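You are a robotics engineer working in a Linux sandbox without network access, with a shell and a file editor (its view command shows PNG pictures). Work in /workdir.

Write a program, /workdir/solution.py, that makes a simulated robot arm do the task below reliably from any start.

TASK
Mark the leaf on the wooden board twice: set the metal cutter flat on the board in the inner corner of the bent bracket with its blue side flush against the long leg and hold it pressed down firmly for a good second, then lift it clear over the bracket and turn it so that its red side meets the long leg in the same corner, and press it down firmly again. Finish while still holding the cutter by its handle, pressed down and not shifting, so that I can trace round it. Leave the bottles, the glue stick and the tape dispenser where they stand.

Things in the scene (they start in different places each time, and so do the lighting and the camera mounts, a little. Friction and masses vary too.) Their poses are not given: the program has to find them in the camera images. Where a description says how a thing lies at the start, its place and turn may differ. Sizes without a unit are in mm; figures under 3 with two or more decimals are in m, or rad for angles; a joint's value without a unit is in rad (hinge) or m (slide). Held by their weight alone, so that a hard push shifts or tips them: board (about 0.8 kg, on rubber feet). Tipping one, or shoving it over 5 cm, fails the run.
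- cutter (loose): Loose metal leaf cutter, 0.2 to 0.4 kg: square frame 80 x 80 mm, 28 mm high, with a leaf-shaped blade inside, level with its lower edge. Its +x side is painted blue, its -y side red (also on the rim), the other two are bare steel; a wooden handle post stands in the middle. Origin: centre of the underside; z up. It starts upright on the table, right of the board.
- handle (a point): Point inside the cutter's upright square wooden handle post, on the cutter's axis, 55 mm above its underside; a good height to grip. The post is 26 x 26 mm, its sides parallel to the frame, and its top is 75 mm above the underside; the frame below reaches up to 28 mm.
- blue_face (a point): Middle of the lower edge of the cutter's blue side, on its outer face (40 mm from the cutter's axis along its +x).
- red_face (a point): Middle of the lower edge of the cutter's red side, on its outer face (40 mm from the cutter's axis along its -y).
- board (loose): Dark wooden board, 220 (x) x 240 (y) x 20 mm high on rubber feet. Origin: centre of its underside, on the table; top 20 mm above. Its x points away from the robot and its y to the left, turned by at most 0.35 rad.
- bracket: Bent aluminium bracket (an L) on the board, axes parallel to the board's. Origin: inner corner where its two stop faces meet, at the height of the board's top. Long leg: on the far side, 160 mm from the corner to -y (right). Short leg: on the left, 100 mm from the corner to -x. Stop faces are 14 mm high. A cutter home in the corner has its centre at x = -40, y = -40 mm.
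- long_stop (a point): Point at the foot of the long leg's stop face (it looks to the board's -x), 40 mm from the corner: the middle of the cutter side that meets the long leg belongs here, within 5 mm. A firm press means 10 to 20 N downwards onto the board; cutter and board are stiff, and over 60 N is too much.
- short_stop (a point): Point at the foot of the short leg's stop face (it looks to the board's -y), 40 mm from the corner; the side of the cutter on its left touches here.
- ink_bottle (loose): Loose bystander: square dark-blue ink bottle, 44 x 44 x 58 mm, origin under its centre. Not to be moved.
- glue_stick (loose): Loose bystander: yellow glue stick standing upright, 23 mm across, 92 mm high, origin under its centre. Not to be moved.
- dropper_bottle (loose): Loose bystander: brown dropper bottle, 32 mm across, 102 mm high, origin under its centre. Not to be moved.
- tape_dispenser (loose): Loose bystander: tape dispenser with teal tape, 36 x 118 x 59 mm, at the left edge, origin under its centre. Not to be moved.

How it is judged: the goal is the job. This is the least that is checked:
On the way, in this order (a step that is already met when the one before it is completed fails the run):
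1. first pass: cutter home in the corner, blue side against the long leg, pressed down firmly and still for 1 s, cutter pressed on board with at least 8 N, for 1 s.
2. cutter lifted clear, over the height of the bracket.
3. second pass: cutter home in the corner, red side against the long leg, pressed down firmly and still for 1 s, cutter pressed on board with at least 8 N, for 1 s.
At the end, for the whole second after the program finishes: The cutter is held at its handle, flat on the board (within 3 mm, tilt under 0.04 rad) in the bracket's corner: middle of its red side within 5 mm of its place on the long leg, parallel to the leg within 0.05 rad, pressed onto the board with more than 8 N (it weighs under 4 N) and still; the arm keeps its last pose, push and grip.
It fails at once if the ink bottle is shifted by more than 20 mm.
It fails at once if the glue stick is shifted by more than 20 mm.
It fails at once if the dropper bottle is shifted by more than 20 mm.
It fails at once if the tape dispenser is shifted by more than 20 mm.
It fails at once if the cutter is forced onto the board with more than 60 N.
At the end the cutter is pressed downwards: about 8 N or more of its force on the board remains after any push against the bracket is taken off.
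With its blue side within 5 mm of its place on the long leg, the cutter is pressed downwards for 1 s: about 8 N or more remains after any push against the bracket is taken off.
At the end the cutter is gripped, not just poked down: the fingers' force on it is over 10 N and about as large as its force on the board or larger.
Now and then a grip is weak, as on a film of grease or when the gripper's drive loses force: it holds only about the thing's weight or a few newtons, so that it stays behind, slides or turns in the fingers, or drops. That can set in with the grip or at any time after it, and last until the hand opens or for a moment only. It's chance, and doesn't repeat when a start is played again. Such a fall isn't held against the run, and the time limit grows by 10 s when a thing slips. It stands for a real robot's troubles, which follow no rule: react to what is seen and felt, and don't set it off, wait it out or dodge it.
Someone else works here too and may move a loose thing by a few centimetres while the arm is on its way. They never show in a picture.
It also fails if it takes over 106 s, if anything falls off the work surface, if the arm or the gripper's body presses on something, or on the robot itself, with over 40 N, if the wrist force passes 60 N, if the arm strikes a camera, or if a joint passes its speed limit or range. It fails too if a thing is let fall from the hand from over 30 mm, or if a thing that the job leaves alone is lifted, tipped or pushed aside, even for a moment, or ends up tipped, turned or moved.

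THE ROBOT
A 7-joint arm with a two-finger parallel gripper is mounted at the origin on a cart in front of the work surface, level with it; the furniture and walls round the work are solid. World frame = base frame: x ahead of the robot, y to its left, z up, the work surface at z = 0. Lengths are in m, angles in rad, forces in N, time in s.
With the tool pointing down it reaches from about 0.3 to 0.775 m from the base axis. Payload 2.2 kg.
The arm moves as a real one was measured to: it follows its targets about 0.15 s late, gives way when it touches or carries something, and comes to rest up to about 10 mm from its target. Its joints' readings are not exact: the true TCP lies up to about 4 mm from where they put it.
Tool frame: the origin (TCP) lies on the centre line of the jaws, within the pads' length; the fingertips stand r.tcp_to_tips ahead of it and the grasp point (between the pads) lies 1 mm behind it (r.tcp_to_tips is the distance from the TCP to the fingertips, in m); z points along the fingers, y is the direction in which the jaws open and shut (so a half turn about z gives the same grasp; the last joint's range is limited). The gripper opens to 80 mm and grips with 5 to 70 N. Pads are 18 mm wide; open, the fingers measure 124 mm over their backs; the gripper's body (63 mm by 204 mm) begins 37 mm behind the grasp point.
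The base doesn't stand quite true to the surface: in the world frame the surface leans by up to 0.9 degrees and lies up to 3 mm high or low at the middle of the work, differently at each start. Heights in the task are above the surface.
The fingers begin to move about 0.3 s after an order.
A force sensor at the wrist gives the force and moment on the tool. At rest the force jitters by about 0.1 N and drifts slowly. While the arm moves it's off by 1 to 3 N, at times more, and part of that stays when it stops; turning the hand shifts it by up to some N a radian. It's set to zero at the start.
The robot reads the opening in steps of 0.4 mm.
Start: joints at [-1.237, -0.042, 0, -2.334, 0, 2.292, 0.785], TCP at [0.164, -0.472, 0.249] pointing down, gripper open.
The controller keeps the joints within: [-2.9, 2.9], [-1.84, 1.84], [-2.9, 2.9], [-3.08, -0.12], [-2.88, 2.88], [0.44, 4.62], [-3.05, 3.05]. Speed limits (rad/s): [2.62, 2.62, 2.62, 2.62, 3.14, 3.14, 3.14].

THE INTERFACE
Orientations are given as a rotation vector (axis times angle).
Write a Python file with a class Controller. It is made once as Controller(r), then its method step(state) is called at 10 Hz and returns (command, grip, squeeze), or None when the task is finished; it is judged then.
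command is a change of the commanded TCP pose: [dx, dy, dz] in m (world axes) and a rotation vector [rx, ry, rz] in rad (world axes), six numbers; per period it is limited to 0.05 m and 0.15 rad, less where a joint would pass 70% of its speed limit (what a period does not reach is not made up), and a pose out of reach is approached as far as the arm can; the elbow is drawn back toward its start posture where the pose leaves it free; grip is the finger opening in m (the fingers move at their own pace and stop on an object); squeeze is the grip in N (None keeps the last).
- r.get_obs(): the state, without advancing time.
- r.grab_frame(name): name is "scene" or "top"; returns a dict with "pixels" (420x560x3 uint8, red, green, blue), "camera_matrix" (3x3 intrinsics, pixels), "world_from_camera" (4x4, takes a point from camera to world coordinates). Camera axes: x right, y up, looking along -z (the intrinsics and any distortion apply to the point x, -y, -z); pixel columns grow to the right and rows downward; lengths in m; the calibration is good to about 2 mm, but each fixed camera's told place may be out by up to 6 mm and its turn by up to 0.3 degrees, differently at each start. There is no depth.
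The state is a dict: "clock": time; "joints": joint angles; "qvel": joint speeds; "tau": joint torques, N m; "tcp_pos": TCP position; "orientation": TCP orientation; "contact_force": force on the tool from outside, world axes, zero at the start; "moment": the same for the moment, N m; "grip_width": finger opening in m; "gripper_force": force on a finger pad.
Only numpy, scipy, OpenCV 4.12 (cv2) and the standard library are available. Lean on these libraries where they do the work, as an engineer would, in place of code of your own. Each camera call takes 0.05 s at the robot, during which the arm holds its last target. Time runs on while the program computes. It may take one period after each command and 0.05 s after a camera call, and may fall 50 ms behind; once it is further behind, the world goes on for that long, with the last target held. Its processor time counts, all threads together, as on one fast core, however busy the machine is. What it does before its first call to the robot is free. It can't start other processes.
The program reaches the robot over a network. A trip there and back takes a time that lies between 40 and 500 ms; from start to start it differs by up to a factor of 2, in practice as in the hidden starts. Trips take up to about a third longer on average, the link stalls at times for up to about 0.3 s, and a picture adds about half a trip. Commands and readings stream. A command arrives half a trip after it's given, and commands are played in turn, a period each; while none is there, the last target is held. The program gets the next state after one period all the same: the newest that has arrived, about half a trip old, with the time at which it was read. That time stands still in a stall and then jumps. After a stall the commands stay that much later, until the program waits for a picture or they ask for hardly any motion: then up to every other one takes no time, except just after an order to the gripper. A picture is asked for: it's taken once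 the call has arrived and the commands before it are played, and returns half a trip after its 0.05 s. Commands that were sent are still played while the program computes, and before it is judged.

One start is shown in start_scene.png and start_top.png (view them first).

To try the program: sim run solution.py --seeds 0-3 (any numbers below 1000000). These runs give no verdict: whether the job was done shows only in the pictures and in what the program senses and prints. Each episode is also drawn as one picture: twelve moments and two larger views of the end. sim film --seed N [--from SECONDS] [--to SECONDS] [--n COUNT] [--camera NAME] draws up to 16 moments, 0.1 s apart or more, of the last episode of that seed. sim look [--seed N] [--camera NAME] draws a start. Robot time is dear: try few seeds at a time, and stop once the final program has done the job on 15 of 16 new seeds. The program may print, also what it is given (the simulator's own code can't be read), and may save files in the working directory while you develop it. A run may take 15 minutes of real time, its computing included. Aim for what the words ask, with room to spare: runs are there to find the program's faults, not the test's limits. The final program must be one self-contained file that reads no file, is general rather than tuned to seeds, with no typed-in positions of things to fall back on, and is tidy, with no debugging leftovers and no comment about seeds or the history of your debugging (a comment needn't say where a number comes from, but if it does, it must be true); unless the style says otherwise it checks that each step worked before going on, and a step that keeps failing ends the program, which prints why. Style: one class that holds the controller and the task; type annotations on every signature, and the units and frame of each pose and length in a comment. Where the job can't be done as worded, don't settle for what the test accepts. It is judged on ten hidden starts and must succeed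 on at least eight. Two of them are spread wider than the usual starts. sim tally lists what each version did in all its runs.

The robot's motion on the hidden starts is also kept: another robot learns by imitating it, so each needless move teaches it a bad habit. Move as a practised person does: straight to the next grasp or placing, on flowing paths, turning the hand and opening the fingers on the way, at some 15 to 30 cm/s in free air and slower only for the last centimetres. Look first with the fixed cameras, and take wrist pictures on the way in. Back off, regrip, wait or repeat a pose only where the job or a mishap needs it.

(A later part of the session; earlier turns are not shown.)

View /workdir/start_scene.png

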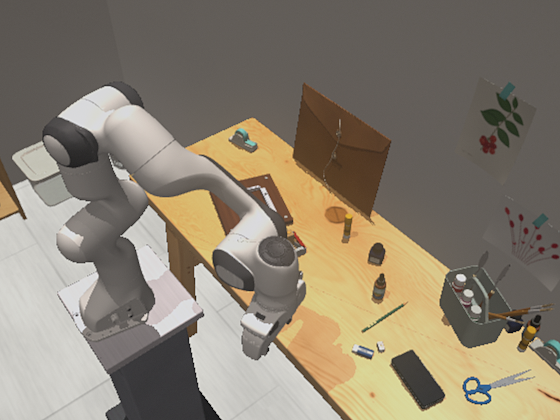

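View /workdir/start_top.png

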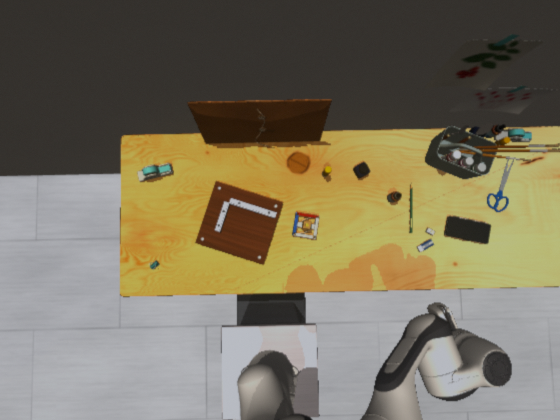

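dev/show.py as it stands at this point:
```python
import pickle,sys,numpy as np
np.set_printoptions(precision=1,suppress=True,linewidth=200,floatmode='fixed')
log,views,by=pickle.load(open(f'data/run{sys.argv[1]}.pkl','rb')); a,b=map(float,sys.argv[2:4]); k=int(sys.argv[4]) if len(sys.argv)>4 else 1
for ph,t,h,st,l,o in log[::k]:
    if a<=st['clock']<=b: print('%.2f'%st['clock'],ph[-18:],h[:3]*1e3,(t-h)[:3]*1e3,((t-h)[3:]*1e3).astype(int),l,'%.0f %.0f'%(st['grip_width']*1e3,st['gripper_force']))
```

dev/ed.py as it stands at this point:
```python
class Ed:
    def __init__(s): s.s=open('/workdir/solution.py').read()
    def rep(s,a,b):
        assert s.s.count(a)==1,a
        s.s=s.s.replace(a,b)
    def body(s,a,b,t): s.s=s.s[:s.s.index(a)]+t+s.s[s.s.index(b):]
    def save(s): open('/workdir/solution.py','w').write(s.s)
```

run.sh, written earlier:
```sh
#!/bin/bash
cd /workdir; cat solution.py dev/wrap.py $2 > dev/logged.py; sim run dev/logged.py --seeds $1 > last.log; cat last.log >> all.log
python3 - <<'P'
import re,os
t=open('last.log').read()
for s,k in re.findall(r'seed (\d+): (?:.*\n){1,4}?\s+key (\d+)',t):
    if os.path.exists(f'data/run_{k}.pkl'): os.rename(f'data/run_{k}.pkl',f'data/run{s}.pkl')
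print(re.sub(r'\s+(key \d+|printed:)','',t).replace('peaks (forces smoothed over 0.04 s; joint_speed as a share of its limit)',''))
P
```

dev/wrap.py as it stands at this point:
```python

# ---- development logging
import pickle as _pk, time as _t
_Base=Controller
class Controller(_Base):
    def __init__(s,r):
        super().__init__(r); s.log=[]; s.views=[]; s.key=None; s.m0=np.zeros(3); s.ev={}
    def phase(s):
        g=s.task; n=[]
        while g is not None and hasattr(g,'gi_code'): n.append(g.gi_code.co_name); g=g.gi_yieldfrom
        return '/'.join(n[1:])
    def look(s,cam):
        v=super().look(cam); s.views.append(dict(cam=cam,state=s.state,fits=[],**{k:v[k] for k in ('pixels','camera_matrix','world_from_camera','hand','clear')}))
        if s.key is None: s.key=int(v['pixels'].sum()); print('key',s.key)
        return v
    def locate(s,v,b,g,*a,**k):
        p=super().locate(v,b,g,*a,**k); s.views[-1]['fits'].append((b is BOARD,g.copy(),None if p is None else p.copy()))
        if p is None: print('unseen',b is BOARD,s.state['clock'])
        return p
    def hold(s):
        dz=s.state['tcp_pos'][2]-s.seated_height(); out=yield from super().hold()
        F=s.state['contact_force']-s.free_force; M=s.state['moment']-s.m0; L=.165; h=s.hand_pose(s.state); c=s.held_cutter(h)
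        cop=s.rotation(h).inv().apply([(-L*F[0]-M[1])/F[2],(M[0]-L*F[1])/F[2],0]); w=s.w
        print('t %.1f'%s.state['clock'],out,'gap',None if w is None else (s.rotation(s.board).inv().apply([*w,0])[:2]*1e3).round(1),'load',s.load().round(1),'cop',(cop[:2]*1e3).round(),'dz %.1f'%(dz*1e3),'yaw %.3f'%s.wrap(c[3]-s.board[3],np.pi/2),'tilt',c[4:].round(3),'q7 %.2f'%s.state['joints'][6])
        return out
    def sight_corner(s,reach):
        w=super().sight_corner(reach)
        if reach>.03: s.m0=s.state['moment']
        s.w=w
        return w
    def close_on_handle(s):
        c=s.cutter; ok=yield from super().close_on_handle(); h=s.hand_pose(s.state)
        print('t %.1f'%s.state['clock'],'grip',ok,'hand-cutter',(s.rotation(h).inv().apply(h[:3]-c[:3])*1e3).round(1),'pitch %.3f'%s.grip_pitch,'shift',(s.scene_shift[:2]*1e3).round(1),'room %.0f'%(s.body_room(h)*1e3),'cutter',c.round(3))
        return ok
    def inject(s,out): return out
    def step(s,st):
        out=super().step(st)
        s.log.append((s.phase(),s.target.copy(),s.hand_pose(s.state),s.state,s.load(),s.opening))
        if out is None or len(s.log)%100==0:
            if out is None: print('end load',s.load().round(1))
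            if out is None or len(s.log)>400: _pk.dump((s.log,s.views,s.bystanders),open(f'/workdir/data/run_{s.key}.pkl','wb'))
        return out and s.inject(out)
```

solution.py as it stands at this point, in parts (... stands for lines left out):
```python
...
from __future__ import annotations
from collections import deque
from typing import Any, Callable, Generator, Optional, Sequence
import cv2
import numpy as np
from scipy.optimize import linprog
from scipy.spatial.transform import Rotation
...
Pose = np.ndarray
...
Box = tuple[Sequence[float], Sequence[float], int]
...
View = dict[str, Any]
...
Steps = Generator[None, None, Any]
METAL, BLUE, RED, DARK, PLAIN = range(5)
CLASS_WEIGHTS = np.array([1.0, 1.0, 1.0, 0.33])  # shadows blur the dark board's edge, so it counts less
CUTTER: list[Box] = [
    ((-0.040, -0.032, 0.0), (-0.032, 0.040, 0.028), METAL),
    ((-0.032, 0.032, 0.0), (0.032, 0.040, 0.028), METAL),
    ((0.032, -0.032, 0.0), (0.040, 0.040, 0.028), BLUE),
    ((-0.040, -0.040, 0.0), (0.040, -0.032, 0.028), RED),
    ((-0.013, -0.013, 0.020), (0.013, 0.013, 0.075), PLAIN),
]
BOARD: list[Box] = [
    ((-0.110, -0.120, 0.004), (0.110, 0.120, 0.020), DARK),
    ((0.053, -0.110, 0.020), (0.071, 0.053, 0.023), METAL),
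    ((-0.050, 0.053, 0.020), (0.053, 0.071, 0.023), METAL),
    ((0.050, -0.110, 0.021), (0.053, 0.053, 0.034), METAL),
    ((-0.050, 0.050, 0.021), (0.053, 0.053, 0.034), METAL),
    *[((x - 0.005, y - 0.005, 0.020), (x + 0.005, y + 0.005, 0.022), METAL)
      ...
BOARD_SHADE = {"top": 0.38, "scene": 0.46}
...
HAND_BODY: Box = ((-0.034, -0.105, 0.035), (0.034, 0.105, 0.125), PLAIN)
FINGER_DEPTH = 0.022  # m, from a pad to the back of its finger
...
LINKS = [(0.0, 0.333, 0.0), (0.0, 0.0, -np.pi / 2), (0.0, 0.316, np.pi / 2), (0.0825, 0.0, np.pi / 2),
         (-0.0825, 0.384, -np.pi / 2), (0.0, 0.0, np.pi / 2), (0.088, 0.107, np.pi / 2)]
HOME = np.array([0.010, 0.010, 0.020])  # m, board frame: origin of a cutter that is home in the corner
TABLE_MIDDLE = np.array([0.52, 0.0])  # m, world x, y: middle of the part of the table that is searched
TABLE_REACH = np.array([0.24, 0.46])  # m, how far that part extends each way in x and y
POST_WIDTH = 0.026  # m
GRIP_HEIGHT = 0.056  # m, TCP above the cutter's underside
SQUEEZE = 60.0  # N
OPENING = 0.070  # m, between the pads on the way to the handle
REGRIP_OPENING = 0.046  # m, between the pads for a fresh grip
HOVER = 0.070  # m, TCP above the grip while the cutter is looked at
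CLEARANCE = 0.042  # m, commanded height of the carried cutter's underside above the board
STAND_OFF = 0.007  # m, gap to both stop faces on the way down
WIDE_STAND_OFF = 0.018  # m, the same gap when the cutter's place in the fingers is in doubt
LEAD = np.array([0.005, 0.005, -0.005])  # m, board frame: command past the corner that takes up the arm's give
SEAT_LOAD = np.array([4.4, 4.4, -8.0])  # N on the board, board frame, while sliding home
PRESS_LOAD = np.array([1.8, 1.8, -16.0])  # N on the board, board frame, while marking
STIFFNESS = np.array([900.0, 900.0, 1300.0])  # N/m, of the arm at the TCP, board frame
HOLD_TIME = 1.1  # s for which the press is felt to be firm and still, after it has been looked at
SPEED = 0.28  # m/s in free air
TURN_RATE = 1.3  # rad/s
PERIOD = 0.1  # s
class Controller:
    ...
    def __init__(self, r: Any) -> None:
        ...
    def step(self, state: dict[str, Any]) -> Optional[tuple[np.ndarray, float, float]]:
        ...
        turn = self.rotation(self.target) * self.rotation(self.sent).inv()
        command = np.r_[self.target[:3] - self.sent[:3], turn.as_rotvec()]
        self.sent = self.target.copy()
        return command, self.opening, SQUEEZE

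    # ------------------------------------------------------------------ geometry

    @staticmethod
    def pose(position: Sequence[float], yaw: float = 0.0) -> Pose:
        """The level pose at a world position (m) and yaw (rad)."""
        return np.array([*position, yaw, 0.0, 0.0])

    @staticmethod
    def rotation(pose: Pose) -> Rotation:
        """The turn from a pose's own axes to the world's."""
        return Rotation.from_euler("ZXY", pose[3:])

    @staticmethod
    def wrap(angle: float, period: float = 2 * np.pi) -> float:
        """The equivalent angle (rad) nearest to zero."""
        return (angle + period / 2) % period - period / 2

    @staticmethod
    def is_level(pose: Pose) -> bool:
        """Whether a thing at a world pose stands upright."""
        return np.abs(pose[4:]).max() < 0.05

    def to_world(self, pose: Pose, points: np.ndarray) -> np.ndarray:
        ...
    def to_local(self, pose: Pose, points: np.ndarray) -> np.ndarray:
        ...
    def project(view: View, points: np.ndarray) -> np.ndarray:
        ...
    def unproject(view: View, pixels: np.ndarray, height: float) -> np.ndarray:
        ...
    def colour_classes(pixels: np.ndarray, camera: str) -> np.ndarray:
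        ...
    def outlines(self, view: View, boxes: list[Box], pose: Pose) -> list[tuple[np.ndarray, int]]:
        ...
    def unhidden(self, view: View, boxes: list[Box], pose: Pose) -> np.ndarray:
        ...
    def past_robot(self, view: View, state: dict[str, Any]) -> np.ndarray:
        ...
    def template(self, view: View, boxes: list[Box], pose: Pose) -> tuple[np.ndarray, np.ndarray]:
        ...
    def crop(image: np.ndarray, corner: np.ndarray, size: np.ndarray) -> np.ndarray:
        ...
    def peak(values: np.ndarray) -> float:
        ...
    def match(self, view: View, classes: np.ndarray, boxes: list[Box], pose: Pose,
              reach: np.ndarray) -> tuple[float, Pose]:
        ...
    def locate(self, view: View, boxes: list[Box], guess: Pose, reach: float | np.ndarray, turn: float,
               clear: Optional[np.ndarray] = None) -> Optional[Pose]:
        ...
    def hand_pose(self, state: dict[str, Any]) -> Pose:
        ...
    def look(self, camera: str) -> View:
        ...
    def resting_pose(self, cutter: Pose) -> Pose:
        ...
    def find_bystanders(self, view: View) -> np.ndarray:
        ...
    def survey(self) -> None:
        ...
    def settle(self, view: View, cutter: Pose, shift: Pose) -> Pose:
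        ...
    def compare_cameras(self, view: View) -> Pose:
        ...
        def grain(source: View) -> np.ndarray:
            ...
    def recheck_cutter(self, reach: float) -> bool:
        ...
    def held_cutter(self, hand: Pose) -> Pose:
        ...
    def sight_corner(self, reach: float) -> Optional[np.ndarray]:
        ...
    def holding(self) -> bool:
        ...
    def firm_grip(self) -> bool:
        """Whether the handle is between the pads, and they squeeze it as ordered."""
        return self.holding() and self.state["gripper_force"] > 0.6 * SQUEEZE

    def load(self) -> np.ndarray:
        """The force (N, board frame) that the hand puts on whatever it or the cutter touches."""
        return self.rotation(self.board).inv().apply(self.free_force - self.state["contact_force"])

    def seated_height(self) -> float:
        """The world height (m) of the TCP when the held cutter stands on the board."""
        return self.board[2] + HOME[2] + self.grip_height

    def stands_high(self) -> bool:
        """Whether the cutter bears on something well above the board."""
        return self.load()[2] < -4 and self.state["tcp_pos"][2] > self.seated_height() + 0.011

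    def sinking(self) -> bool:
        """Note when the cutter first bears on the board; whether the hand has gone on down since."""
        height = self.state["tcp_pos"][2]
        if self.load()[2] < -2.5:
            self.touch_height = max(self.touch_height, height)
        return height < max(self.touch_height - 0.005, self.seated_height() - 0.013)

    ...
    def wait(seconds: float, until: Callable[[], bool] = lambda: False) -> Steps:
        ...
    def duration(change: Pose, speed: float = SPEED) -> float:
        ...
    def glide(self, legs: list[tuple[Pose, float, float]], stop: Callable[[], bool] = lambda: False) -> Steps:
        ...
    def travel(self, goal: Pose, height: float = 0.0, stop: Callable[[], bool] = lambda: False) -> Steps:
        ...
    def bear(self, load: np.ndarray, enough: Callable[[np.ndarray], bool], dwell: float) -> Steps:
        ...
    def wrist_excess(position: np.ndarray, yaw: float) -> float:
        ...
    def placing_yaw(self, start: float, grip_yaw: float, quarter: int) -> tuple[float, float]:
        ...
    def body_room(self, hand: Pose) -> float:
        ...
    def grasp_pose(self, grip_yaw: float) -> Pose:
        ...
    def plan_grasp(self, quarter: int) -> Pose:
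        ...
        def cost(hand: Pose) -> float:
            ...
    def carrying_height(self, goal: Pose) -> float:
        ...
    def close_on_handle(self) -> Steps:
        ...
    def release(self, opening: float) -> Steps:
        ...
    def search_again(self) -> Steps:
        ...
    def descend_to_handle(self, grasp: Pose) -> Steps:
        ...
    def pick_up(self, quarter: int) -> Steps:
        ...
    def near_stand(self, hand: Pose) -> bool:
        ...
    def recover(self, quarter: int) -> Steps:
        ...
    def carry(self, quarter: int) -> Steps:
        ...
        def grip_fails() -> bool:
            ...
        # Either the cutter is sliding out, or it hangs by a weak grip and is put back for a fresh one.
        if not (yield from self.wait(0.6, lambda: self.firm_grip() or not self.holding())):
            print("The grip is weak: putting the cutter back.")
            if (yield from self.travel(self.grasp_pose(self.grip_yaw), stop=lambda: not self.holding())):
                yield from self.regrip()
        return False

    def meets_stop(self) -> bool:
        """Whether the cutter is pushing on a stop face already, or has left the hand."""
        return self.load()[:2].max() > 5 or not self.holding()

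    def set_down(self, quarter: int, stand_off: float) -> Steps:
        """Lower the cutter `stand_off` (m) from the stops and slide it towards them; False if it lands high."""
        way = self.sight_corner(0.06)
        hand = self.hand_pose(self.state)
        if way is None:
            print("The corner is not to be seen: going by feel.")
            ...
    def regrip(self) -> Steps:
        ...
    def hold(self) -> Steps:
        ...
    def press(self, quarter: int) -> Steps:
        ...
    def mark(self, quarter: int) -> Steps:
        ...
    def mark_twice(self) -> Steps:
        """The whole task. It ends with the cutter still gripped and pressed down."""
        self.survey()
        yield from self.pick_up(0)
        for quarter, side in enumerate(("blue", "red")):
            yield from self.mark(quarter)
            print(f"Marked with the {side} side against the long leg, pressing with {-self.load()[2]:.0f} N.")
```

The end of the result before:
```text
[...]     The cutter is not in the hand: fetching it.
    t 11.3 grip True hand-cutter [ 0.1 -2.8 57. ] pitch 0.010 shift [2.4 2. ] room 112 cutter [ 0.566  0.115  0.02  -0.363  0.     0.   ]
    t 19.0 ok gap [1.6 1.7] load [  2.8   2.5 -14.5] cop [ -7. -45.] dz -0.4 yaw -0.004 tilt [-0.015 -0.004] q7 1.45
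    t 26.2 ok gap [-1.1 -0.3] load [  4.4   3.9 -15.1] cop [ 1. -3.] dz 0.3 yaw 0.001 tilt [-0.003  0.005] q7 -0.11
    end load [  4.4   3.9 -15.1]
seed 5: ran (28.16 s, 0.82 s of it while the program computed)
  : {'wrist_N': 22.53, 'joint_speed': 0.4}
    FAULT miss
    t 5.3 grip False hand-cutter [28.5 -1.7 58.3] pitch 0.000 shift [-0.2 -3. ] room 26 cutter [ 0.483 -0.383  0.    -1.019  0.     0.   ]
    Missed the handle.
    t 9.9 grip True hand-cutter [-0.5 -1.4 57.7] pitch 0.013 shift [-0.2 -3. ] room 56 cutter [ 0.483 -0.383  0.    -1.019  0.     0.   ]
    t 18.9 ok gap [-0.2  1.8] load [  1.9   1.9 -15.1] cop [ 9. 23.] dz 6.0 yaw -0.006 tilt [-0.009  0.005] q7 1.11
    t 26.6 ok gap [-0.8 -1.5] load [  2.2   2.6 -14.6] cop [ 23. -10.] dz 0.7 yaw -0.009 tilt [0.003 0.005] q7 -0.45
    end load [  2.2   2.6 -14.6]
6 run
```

```bash
cd /workdir; python3 dev/show.py 2 9 12; echo; python3 dev/show.py 1 13 21.2 2
```

```text
9.06 ark/set_down/glide [607.9 128.3 116.6] [-11.3  -0.4 -14.3] [-26  -4  12] [ 0.2  0.0 -0.5] 26 60
9.16 ark/set_down/glide [607.8 128.2 116.5] [-11.2  -0.3 -21.5] [-26  -3  12] [-0.1  0.1 -0.0] 26 60
9.27 ark/set_down/glide [606.7 127.7 115.5] [-10.1   0.3 -26.6] [-24  -1  10] [-0.5 -0.2 -0.7] 26 60
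9.37 ark/set_down/glide [602.2 126.5 111.6] [ -5.7   1.4 -26.9] [-21   3   1] [ 0.1 -0.7 -0.7] 26 60
9.47 ark/set_down/glide [596.0 124.9 106.1] [  0.5   3.0 -24.1] [-19  10 -10] [-0.3 -0.3 -0.1] 26 60
9.57 ark/set_down/glide [592.3 124.1 102.3] [  4.3   3.9 -22.4] [-18  14 -17] [-0.4  0.0 -0.4] 26 60
9.67 ark/set_down/glide [590.8 123.8  97.4] [  6.5   4.5 -19.8] [-18  15 -19] [ 0.2 -0.5 -0.9] 26 60
9.76 ark/set_down/glide [590.4 123.8  91.5] [  9.5   5.9 -16.1] [-18  15 -20] [0.4 0.7 0.0] 26 60
9.87 ark/set_down/glide [590.5 123.8  85.8] [ 14.2   8.4 -12.1] [-17  14 -18] [  3.3   1.5 -11.9] 26 60
9.97 ark/set_down/glide [591.4 124.0  86.0] [ 19.4  11.5 -13.5] [-16  12 -15] [ 1.0  0.9 -5.3] 26 60
10.07 ark/set_down/glide [591.5 124.1  85.9] [ 25.5  14.7 -14.0] [-15  12 -14] [ 1.6  1.2 -6.8] 26 60
10.17 ark/set_down/glide [591.7 124.2  85.7] [ 30.1  17.2 -14.0] [-15  11 -13] [ 1.8  1.4 -8.7] 26 60
10.28 ark/set_down/glide [592.6 124.8  85.6] [ 31.8  18.1 -13.9] [-15  10 -10] [ 1.9  2.1 -8.8] 26 60
10.37 ark/set_down/glide [595.4 126.2  85.4] [ 29.9  17.0 -13.7] [-15   8  -7] [ 2.2  2.4 -9.7] 26 60
10.46 ark/set_down/glide [600.5 128.9  85.3] [ 24.8  14.3 -13.6] [-17   5  -2] [  2.1   2.3 -11.2] 26 60
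10.56 /press/regrip/wait [607.1 132.2  85.1] [ 18.1  11.0 -13.4] [-18   0   4] [  1.8   2.2 -11.6] 26 60
10.68 /press/regrip/wait [613.2 134.5  85.2] [ 12.0   8.7 -13.5] [-17  -1   7] [  2.5   3.0 -10.5] 26 60
10.77 /press/regrip/wait [615.3 134.1  85.3] [ 10.0   9.1 -13.6] [-15   0   6] [  4.8   6.3 -15.0] 26 60
10.87 /press/regrip/wait [616.4 133.9  85.3] [  8.8   9.3 -13.6] [-15   2   5] [  5.2   6.7 -15.1] 26 60
10.97 press/regrip/glide [616.7 133.9  85.4] [  7.9   8.6 -12.7] [-15   3   5] [  5.5   6.5 -15.2] 26 60
11.07 press/regrip/glide [616.7 133.9  85.4] [ 4.3  4.6 -6.9] [-15   3   5] [  5.4   6.9 -15.3] 26 60
11.17 press/regrip/glide [616.7 133.9  85.4] [ 0.6  0.6 -1.0] [-15   3   5] [  5.4   6.8 -15.4] 26 60
11.27 press/regrip/glide [616.7 133.9  85.4] [ 0.0 -0.0 -0.0] [-14   4   5] [  5.1   6.9 -15.4] 26 60
11.37 egrip/release/wait [616.7 133.9  85.4] [ 0.0 -0.0 -0.0] [-14   4   5] [  5.2   6.7 -15.6] 26 60
11.47 egrip/release/wait [616.7 133.8  85.4] [-0.0  0.1 -0.0] [-13   4   5] [  4.9   5.4 -14.4] 26 60
11.57 egrip/release/wait [616.8 133.7  85.4] [-0.1  0.2 -0.1] [-12   3   4] [ 0.6  1.9 -5.5] 26 2

13.07 egrip/travel/glide [563.4 244.5  89.5] [0.3 3.3 0.7] [ 8 24  9] [-0.1  0.2 -3.7] 46 0
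13.32 egrip/travel/glide [563.4 244.5  89.5] [ -3.7   8.8 -13.4] [ 0 24 -1] [-0.2  0.1 -3.6] 46 0
13.53 ose_on_handle/wait [563.3 244.6  89.5] [ -3.6   8.7 -13.5] [ 0 24 -1] [-0.0 -0.0 -3.9] 46 0
13.72 ose_on_handle/wait [558.1 247.0  84.7] [ 1.6  6.3 -8.7] [-8 27  0] [ 0.1  0.5 -3.4] 46 0
13.93 ose_on_handle/wait [554.7 250.1  77.1] [ 5.1  3.2 -1.1] [-15  26   3] [ 0.1 -0.5 -3.1] 46 0
14.12 ose_on_handle/wait [555.8 248.6  77.1] [ 3.9  4.7 -1.1] [-13  23   5] [-0.3  0.1 -3.6] 43 0
14.32 mark/press/glide [556.2 248.8  77.2] [ 3.5  4.6 -1.2] [-13  22   5] [ 0.2  0.1 -4.0] 26 60
14.53 mark/press/glide [556.2 248.8  77.2] [ 4.1  5.7 -1.5] [-12  22   4] [ 0.9  0.0 -4.3] 26 60
14.72 mark/press/glide [556.2 248.8  77.2] [ 5.9  8.9 -2.3] [-10  22   4] [ 0.8  0.1 -4.4] 26 60
14.93 mark/press/glide [556.2 248.8  77.2] [ 8.1 13.1 -3.4] [-8 22  3] [ 0.7  0.8 -4.6] 26 60
15.12 mark/press/glide [556.0 249.5  77.3] [10.4 16.3 -4.4] [-7 21  2] [ 0.2  1.0 -2.6] 26 60
15.32 mark/press/glide [556.3 253.4  77.2] [11.2 14.5 -4.9] [-10  19   1] [ 0.4  0.9 -3.1] 26 60
15.53 mark/press/glide [558.5 257.9  77.3] [ 9.2 10.3 -5.1] [-13  14   1] [ 1.1  0.3 -5.3] 26 60
15.72 mark/press/bear [560.7 260.2  77.4] [ 8.6 10.6 -6.3] [-13  10   1] [ 1.5  1.9 -6.1] 26 60
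15.93 mark/press/bear [561.7 260.5  77.4] [ 7.8 11.3 -6.2] [-13   9   2] [ 1.8  1.6 -6.9] 26 60
16.13 mark/press/bear [562.7 261.0  77.4] [ 6.4 10.0 -5.7] [-12   7   2] [ 2.8  2.8 -7.7] 26 60
16.32 mark/press/bear [564.1 261.6  77.5] [ 6.4 10.2 -5.9] [-11   5   3] [ 2.1  3.5 -8.6] 26 60
16.52 mark/press/bear [564.3 261.7  77.5] [ 6.8 11.4 -6.3] [-10   5   3] [ 2.4  3.3 -7.9] 26 60
16.73 mark/press/bear [564.5 261.7  77.6] [ 6.6 11.4 -6.2] [-10   5   3] [ 2.3  3.3 -7.6] 26 60
16.93 mark/press/bear [565.8 262.2  77.6] [ 6.1 10.7 -6.0] [-10   3   4] [ 2.3  3.9 -8.4] 26 60
17.12 mark/press/bear [566.5 262.5  77.6] [ 6.1 11.2 -5.9] [-10   2   4] [ 2.6  3.9 -8.7] 26 60
17.32 mark/press/bear [566.5 262.5  77.6] [ 6.2 11.8 -6.2] [-10   2   4] [ 2.7  3.7 -8.0] 26 60
17.52 mark/press/bear [567.5 262.8  77.7] [ 6.1 11.4 -6.1] [-10   0   4] [ 2.1  4.1 -8.2] 26 60
17.73 mark/press/bear [568.2 263.1  77.7] [ 6.0 11.4 -5.8] [-10   0   5] [ 2.4  3.9 -8.4] 26 60
17.93 mark/press/bear [568.4 263.2  77.7] [ 6.0 11.8 -6.0] [-10   1   5] [ 2.6  4.1 -8.2] 26 60
18.12 mark/press/bear [569.2 263.4  77.7] [ 6.0 11.7 -6.1] [-10   0   5] [ 2.4  4.2 -8.1] 26 60
18.32 mark/press/bear [569.8 263.7  77.7] [ 6.0 11.5 -5.8] [-10   0   5] [ 2.5  4.3 -8.2] 26 60
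18.52 mark/press/bear [570.2 263.8  77.7] [ 5.9 11.6 -5.6] [-10   1   6] [ 2.7  4.3 -8.6] 26 60
18.73 mark/press/bear [570.5 263.9  77.7] [ 5.7 11.7 -5.9] [-10   1   6] [ 3.2  4.3 -8.1] 26 60
18.92 mark/press/bear [570.6 263.9  77.7] [ 4.9  9.3 -9.8] [-10   2   6] [ 3.5  4.4 -8.1] 26 60
19.12 mark/press/bear [570.6 264.0  77.7] [  4.6   8.4 -11.5] [-10   3   6] [ 3.9  4.5 -7.9] 26 60
19.32 mark/press/bear [570.6 263.8  77.5] [  5.2   9.1 -10.4] [-9  4  6] [  2.4   3.8 -10.6] 26 60
19.96 ess/hold/hold/bear [570.7 263.7  77.4] [  4.8   8.2 -11.9] [-9  4  6] [  2.8   2.9 -12.3] 26 60
20.25 ess/hold/hold/bear [570.7 263.7  77.4] [  4.7   7.4 -13.1] [-9  4  6] [  2.5   3.3 -12.2] 26 60
20.43 ess/hold/hold/bear [570.7 263.7  77.3] [  4.7   7.6 -13.0] [-9  4  6] [  2.5   2.8 -12.8] 26 60
20.65 ess/hold/hold/bear [570.6 263.6  77.3] [  4.7   7.7 -13.0] [-8  4  6] [  2.1   2.4 -13.9] 26 60
20.85 ess/hold/hold/bear [570.7 263.6  77.3] [  4.6   7.0 -13.8] [-8  4  6] [  2.1   2.4 -14.3] 26 60
21.05 ess/hold/hold/bear [570.7 263.6  77.2] [  4.5   6.7 -14.3] [-8  4  6] [  2.2   2.5 -14.3] 26 60
```

```bash
cd /workdir; python3 dev/show.py 2 5.3 9 | awk '$NF!=60' | head -5; python3 - <<'E'
import sys; sys.path.insert(0,'dev')
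from ed import Ed
e=Ed()
e.body("    def hold(","    def mark(",'''    def hold(self, allowed_gap: float) -> Steps:
        """See that the cutter is within a gap (m) of both stops and keep it pressed; as `bear`, or "off"."""
        self.board[2] += self.state["tcp_pos"][2] - self.seated_height()
        way = self.sight_corner(0.015)
        if way is None:
            print("The seated cutter is not to be seen: going by feel.")
        else:
            gaps = self.rotation(self.board).inv().apply([*way, 0]).clip(0)  # m, board frame
            if gaps.max() > allowed_gap:
                print(f"The cutter stands {1000 * gaps.max():.0f} mm off a stop face: pushing it home.")
                nudge = self.pose(self.rotation(self.board).apply(gaps + 0.003))
                yield from self.glide([(nudge, 0.0, self.duration(nudge, 0.015))], self.meets_stop)
                return "off"
        return (yield from self.bear(PRESS_LOAD, self.is_firm, HOLD_TIME))

    def press(self, quarter: int) -> Steps:
        """Seat the cutter against both stops and hold it pressed down; return whether that worked."""
        allowed_gap = 0.003  # m
        self.touch_height = -np.inf
        for _ in range(4):
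            if not self.holding():
                break
            self.cutter = self.pose(self.to_world(self.board, HOME), self.target[3] + self.grip_yaw)
            if self.askew:
                print("The cutter has shifted in the fingers: gripping again.")
                if not (yield from self.regrip()):
                    break
                home = self.to_world(self.board, HOME + LEAD) - self.cutter[:3] + self.state["tcp_pos"]
                yaw, _ = self.placing_yaw(self.target[3], self.grip_yaw, quarter)
                way = np.r_[home, yaw, 0.0, self.grip_pitch] - self.target
                yield from self.glide([(way, 0.0, self.duration(way, 0.025))], self.meets_stop)
                self.touch_height = -np.inf
            outcome = yield from self.bear(SEAT_LOAD, self.is_seated, 0.25)
            if self.stands_high():
                break
            if outcome == "ok":
                outcome = yield from self.bear(PRESS_LOAD, lambda load: -load[2] > 12, 0.05)
            if outcome == "ok":
                outcome = yield from self.hold(allowed_gap)
            if outcome in ("ok", "stuck"):
                return outcome == "ok"
            if outcome == "off":
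                allowed_gap = 0.005  # pushed home twice, a small gap is more likely the camera's error
            self.askew = outcome == "weak"
        return False

''')
e.rep("    def seated_height(",'''    @staticmethod
    def is_seated(load: np.ndarray) -> bool:
        """Whether a load (N, board frame) bears on the board, and on both stops with more than friction gives."""
        return min(load[0], load[1], -load[2]) > 3.0

    @staticmethod
    def is_firm(load: np.ndarray) -> bool:
        """Whether a load (N, board frame) is a firm press, over and above its push on the stops."""
        return max(11.5, 9.5 + np.hypot(load[0], load[1])) < -load[2] < 19.5

    def seated_height(''')
m='''    def meets_stop(self) -> bool:
        """Whether the cutter is pushing on a stop face already, or has left the hand."""
        return self.load()[:2].max() > 5 or not self.holding()

'''
e.rep(m,''); e.rep("    def sinking(",m+"    def sinking(")
e.rep('''pressing with {-self.load()[2]:.0f} N.")''','''pressing with {-self.load()[2]:.0f} N.")''')
e.save()
w=open('dev/wrap.py').read()
w=w.replace("def hold(s):","def hold(s,a):").replace("super().hold()","super().hold(a)")
open('dev/wrap.py','w').write(w)
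E
awk 'length>120' solution.py; sed -n 1,130p solution.py; dev/run.sh 100-107 | grep -v -e Marked -e drawn
```

```text
5.71 k/carry/carry/wait [ 450.6 -138.9   56.6] [ 4.0  0.5 47.2] [ -5  -8 -13] [ 1.0 -0.3 -2.6] 26 24
5.80 k/carry/carry/wait [ 450.7 -138.9   56.6] [ 3.9  0.5 47.2] [ -3  -8 -13] [ 1.0 -0.2 -0.4] 26 23
5.92 k/carry/carry/wait [ 452.3 -139.0   58.2] [ 2.3  0.6 45.7] [ 1 -7 -9] [1.0 0.3 3.1] 26 23
"""Mark the leaf twice: seat the cutter in the bracket's corner blue side first, then red side.

Lengths are in m, angles in rad, forces in N and times in s. Unless a comment says otherwise,
positions and forces are in the world frame (x ahead, y left, z up, the table at z = 0).
"""
from __future__ import annotations

from collections import deque
from typing import Any, Callable, Generator, Optional, Sequence

import cv2
import numpy as np
from scipy.optimize import linprog
from scipy.spatial.transform import Rotation

# A pose is [x, y, z (m), yaw, roll, pitch (rad, about the turning Z, X, Y axes)] in the world frame.
# A thing's pose is that of its origin. The hand's is that of the TCP, pointing down at roll = pitch = 0.
Pose = np.ndarray
# A box is (low corner, high corner, colour class); the corners are in m in its thing's own frame.
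Box = tuple[Sequence[float], Sequence[float], int]
# A picture with its calibration, as given by the robot, and what `look` adds to it.
View = dict[str, Any]
# A part of the task: it yields once per control period, and returns its outcome.
Steps = Generator[None, None, Any]

METAL, BLUE, RED, DARK, PLAIN = range(5)
CLASS_WEIGHTS = np.array([1.0, 1.0, 1.0, 0.33])  # shadows blur the dark board's edge, so it counts less
CUTTER: list[Box] = [
    ((-0.040, -0.032, 0.0), (-0.032, 0.040, 0.028), METAL),
    ((-0.032, 0.032, 0.0), (0.032, 0.040, 0.028), METAL),
    ((0.032, -0.032, 0.0), (0.040, 0.040, 0.028), BLUE),
    ((-0.040, -0.040, 0.0), (0.040, -0.032, 0.028), RED),
    ((-0.013, -0.013, 0.020), (0.013, 0.013, 0.075), PLAIN),
]
BOARD: list[Box] = [
    ((-0.110, -0.120, 0.004), (0.110, 0.120, 0.020), DARK),
    ((0.053, -0.110, 0.020), (0.071, 0.053, 0.023), METAL),
    ((-0.050, 0.053, 0.020), (0.053, 0.071, 0.023), METAL),
    ((0.050, -0.110, 0.021), (0.053, 0.053, 0.034), METAL),
    ((-0.050, 0.050, 0.021), (0.053, 0.053, 0.034), METAL),
    *[((x - 0.005, y - 0.005, 0.020), (x + 0.005, y + 0.005, 0.022), METAL)
      for x in (-0.09, 0.09) for y in (-0.1, 0.1)],
]
# The board is darker than this share of the lit table's brightness, and shadows on the table are lighter.
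BOARD_SHADE = {"top": 0.38, "scene": 0.46}
# The gripper's body and fingers, in the frame of the hand's pose (z up from the TCP).
HAND_BODY: Box = ((-0.034, -0.105, 0.035), (0.034, 0.105, 0.125), PLAIN)
FINGER_DEPTH = 0.022  # m, from a pad to the back of its finger
# The arm's links (modified Denavit-Hartenberg): length (m), offset (m), twist (rad).
LINKS = [(0.0, 0.333, 0.0), (0.0, 0.0, -np.pi / 2), (0.0, 0.316, np.pi / 2), (0.0825, 0.0, np.pi / 2),
         (-0.0825, 0.384, -np.pi / 2), (0.0, 0.0, np.pi / 2), (0.088, 0.107, np.pi / 2)]

HOME = np.array([0.010, 0.010, 0.020])  # m, board frame: origin of a cutter that is home in the corner
TABLE_MIDDLE = np.array([0.52, 0.0])  # m, world x, y: middle of the part of the table that is searched
TABLE_REACH = np.array([0.24, 0.46])  # m, how far that part extends each way in x and y
POST_WIDTH = 0.026  # m
GRIP_HEIGHT = 0.056  # m, TCP above the cutter's underside
SQUEEZE = 60.0  # N
OPENING = 0.070  # m, between the pads on the way to the handle
REGRIP_OPENING = 0.046  # m, between the pads for a fresh grip
HOVER = 0.070  # m, TCP above the grip while the cutter is looked at
CLEARANCE = 0.042  # m, commanded height of the carried cutter's underside above the board
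STAND_OFF = 0.007  # m, gap to both stop faces on the way down
WIDE_STAND_OFF = 0.018  # m, the same gap when the cutter's place in the fingers is in doubt
LEAD = np.array([0.005, 0.005, -0.005])  # m, board frame: command past the corner that takes up the arm's give
SEAT_LOAD = np.array([4.4, 4.4, -8.0])  # N on the board, board frame, while sliding home
PRESS_LOAD = np.array([1.8, 1.8, -16.0])  # N on the board, board frame, while marking
STIFFNESS = np.array([900.0, 900.0, 1300.0])  # N/m, of the arm at the TCP, board frame
HOLD_TIME = 1.1  # s for which the press is felt to be firm and still, after it has been looked at
SPEED = 0.28  # m/s in free air
TURN_RATE = 1.3  # rad/s
PERIOD = 0.1  # s


class Controller:
    """Finds the cutter and the board with the fixed cameras, and seats and presses by feel."""

    def __init__(self, r: Any) -> None:
        cv2.setNumThreads(1)
        self.robot = r
        self.task = self.mark_twice()
        self.state: dict[str, Any] = {}
        self.target = np.zeros(6)  # world pose commanded to the hand
        self.sent: Optional[Pose] = None  # world pose commanded in the last period
        self.opening = OPENING  # m, commanded
        self.board = np.zeros(6)  # world pose
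        self.cutter = np.zeros(6)  # world pose in which it last stood
        self.bystanders = np.zeros((0, 3))  # m, world points on the things that stand about
        self.overview: View = {}  # the latest picture from above
        self.scene_shift: Optional[Pose] = None  # a world pose as the scene camera sees it, less the true one
        self.grip_height = GRIP_HEIGHT  # m, TCP above the held cutter's underside
        self.grip_yaw = 0.0  # rad, the held cutter's yaw less the hand's
        self.grip_pitch = 0.0  # rad, the hand's pitch at which the held cutter is level
        self.askew = False  # whether the cutter may sit crooked or low in the fingers
        self.touch_height = -np.inf  # m, world height of the TCP when the cutter first bore on the board
        self.free_force = np.zeros(3)  # N, world frame: wrist reading with the cutter in the air

    def step(self, state: dict[str, Any]) -> Optional[tuple[np.ndarray, float, float]]:
        """Advance the task by one period; return the change of pose, the opening (m) and the squeeze (N)."""
        self.state = state
        if self.sent is None:
            self.target = self.hand_pose(state)
            self.sent = self.target.copy()
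        try:
            next(self.task)
        except StopIteration:
            return None
        except RuntimeError as failure:
            print(f"Giving up: {failure}")
            return None
        turn = self.rotation(self.target) * self.rotation(self.sent).inv()
        command = np.r_[self.target[:3] - self.sent[:3], turn.as_rotvec()]
        self.sent = self.target.copy()
        return command, self.opening, SQUEEZE

    # ------------------------------------------------------------------ geometry

    @staticmethod
    def pose(position: Sequence[float], yaw: float = 0.0) -> Pose:
        """The level pose at a world position (m) and yaw (rad)."""
        return np.array([*position, yaw, 0.0, 0.0])

    @staticmethod
    def rotation(pose: Pose) -> Rotation:
        """The turn from a pose's own axes to the world's."""
        return Rotation.from_euler("ZXY", pose[3:])

    @staticmethod
    def wrap(angle: float, period: float = 2 * np.pi) -> float:
        """The equivalent angle (rad) nearest to zero."""
seed 100: ran (27.07 s, 0.97 s of it while the program computed)
  : {'wrist_N': 16.08, 'joint_speed': 0.58}
    t 5.8 grip True hand-cutter [-0.7  0.8 56.6] pitch -0.006 shift [5.8 4.8] room 37 cutter [ 0.521 -0.334  0.     1.461  0.     0.   ]
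    The cutter stands 3 mm off a stop face: pushing it home.
    t 14.2 off gap [0.3 3.2] load [  3.9   5.6 -15.2] cop [ 1. -5.] dz -0.2 yaw 0.001 tilt [-0.001  0.01 ] q7 1.26
    t 17.3 ok gap [0.2 3. ] load [  2.4   2.2 -16.6] cop [ 3. 16.] dz -0.0 yaw 0.000 tilt [-0.001  0.009] q7 1.26
    t 25.5 ok gap [-0.3  0. ] load [  3.1   2.3 -17.5] cop [-5. 60.] dz -0.0 yaw -0.004 tilt [ 0.005 -0.001] q7 -0.32
    end load [  3.1   2.3 -17.5]
seed 101: ran (23.45 s, 0.86 s of it while the program computed)
  : {'wrist_N': 14.83, 'joint_speed': 0.42}
    t 5.3 grip True hand-cutter [ 2.1 -0.8 57.3] pitch -0.008 shift [-3.3  2.3] room 125 cutter [ 0.437 -0.159  0.    -0.438  0.     0.   ]
    t 13.7 ok gap [0.1 1.8] load [  2.4   2.1 -16.2] cop [ -3. -45.] dz -0.9 yaw -0.006 tilt [-0.012  0.009] q7 2.63
    t 21.9 ok gap [-0.6  0.4] load [  2.9   1.9 -15.6] cop [ 15. -42.] dz 1.1 yaw 0.000 tilt [0.007 0.012] q7 1.03
    end load [  2.9   1.9 -15.6]
seed 102: ran (22.67 s, 0.73 s of it while the program computed)
  : {'wrist_N': 16.99, 'joint_speed': 0.41}; upsets: ['cutter was moved 26 mm at 2.0 s']
    t 5.2 grip True hand-cutter [ 0.2 -1.9 56.8] pitch 0.011 shift [-8.7 -1.8] room 80 cutter [ 0.498 -0.245  0.     0.401  0.     0.   ]
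    t 12.8 ok gap [0.  0.4] load [  3.4   2.6 -17. ] cop [-15. -47.] dz 2.6 yaw 0.009 tilt [-0.01   0.009] q7 2.60
    t 21.1 ok gap [0.9 0.9] load [  3.5   1.8 -16.4] cop [ 13. -32.] dz -0.0 yaw -0.001 tilt [0.008 0.004] q7 1.03
    end load [  3.5   1.8 -16.4]
seed 103: ran (25.48 s, 0.92 s of it while the program computed)
  : {'wrist_N': 17.35, 'joint_speed': 0.41}; upsets: ['cutter was moved 18 mm at 2.0 s']
    t 5.3 grip True hand-cutter [-0.4 -1.1 57.2] pitch 0.017 shift [ -3.6 -15. ] room 135 cutter [ 0.415 -0.281  0.    -0.809  0.     0.   ]
    t 14.4 ok gap [-0.8 -1.3] load [  2.2   1.7 -15.3] cop [ 3. -1.] dz 1.0 yaw -0.009 tilt [-0.009  0.007] q7 0.77
    t 23.9 ok gap [-1.4 -1.5] load [  2.3   1.5 -16. ] cop [-17. -25.] dz 0.8 yaw 0.001 tilt [0.    0.002] q7 -0.82
    end load [  2.3   1.5 -16. ]
seed 104: ran (22.14 s, 0.87 s of it while the program computed)
  : {'wrist_N': 13.53, 'joint_speed': 0.51}
    t 5.6 grip True hand-cutter [-1.2  0.3 56.6] pitch -0.004 shift [ 1.2 -5.6] room 58 cutter [ 0.548 -0.131  0.     1.687  0.     0.   ]
    t 13.6 ok gap [-0.3  1.3] load [  2.1   2.4 -14.6] cop [-23.  16.] dz 3.2 yaw 0.002 tilt [-0.002  0.006] q7 1.27
    t 20.7 ok gap [-0.9 -0.3] load [  2.6   2.7 -16.4] cop [ 1. 51.] dz -0.5 yaw -0.003 tilt [0.001 0.003] q7 -0.24
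    end load [  2.6   2.7 -16.4]
seed 105: ran (23.47 s, 0.8 s of it while the program computed)
  : {'wrist_N': 15.5, 'joint_speed': 0.39}; upsets: ['cutter was moved 29 mm at 2.2 s']
    t 5.2 grip True hand-cutter [-0.  -2.5 56.7] pitch 0.017 shift [-2.5 -4.3] room 76 cutter [ 0.467 -0.214  0.     0.867  0.     0.   ]
    t 13.7 ok gap [-0.4 -0.8] load [  1.7   2.1 -15.8] cop [ -5. -13.] dz -0.4 yaw -0.001 tilt [-0.01   0.004] q7 2.70
    t 21.9 ok gap [-0.4 -0.5] load [  2.4   1.9 -14.7] cop [-18.  18.] dz 0.1 yaw -0.003 tilt [0.002 0.007] q7 1.15
    end load [  2.4   1.9 -14.7]
seed 106: ran (23.66 s, 0.86 s of it while the program computed)
  : {'wrist_N': 15.4, 'joint_speed': 0.54}
    t 5.3 grip True hand-cutter [-0.6 -0.1 57.1] pitch 0.005 shift [2.7 2.3] room 28 cutter [ 0.458 -0.32   0.     2.26   0.     0.   ]
    t 14.3 ok gap [-0.2  0.4] load [  3.5   1.7 -16.9] cop [-25.  12.] dz 5.3 yaw 0.002 tilt [-0.008  0.007] q7 2.46
    t 22.2 ok gap [ 0.5 -0.4] load [  2.8   2.1 -14.6] cop [ 9. 28.] dz -1.2 yaw -0.001 tilt [0.007 0.004] q7 0.92
    end load [  2.8   2.1 -14.6]
seed 107: ran (24.53 s, 0.86 s of it while the program computed)
  : {'wrist_N': 15.27, 'joint_speed': 0.42}
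    t 5.1 grip True hand-cutter [-0.9 -1.6 57.4] pitch 0.014 shift [1.1 2.3] room 21 cutter [ 0.509 -0.395  0.     0.564  0.     0.   ]
    t 14.1 ok gap [-0.2  0.8] load [  2.    2.1 -15.5] cop [-14.  10.] dz -2.1 yaw 0.005 tilt [-0.004  0.01 ] q7 2.21
    t 22.9 ok gap [ 0.4 -0.5] load [  2.2   1.6 -15.3] cop [-11. -29.] dz -0.2 yaw 0.006 tilt [0.008 0.003] q7 0.67
    end load [  2.2   1.6 -15.3]
8 run
```

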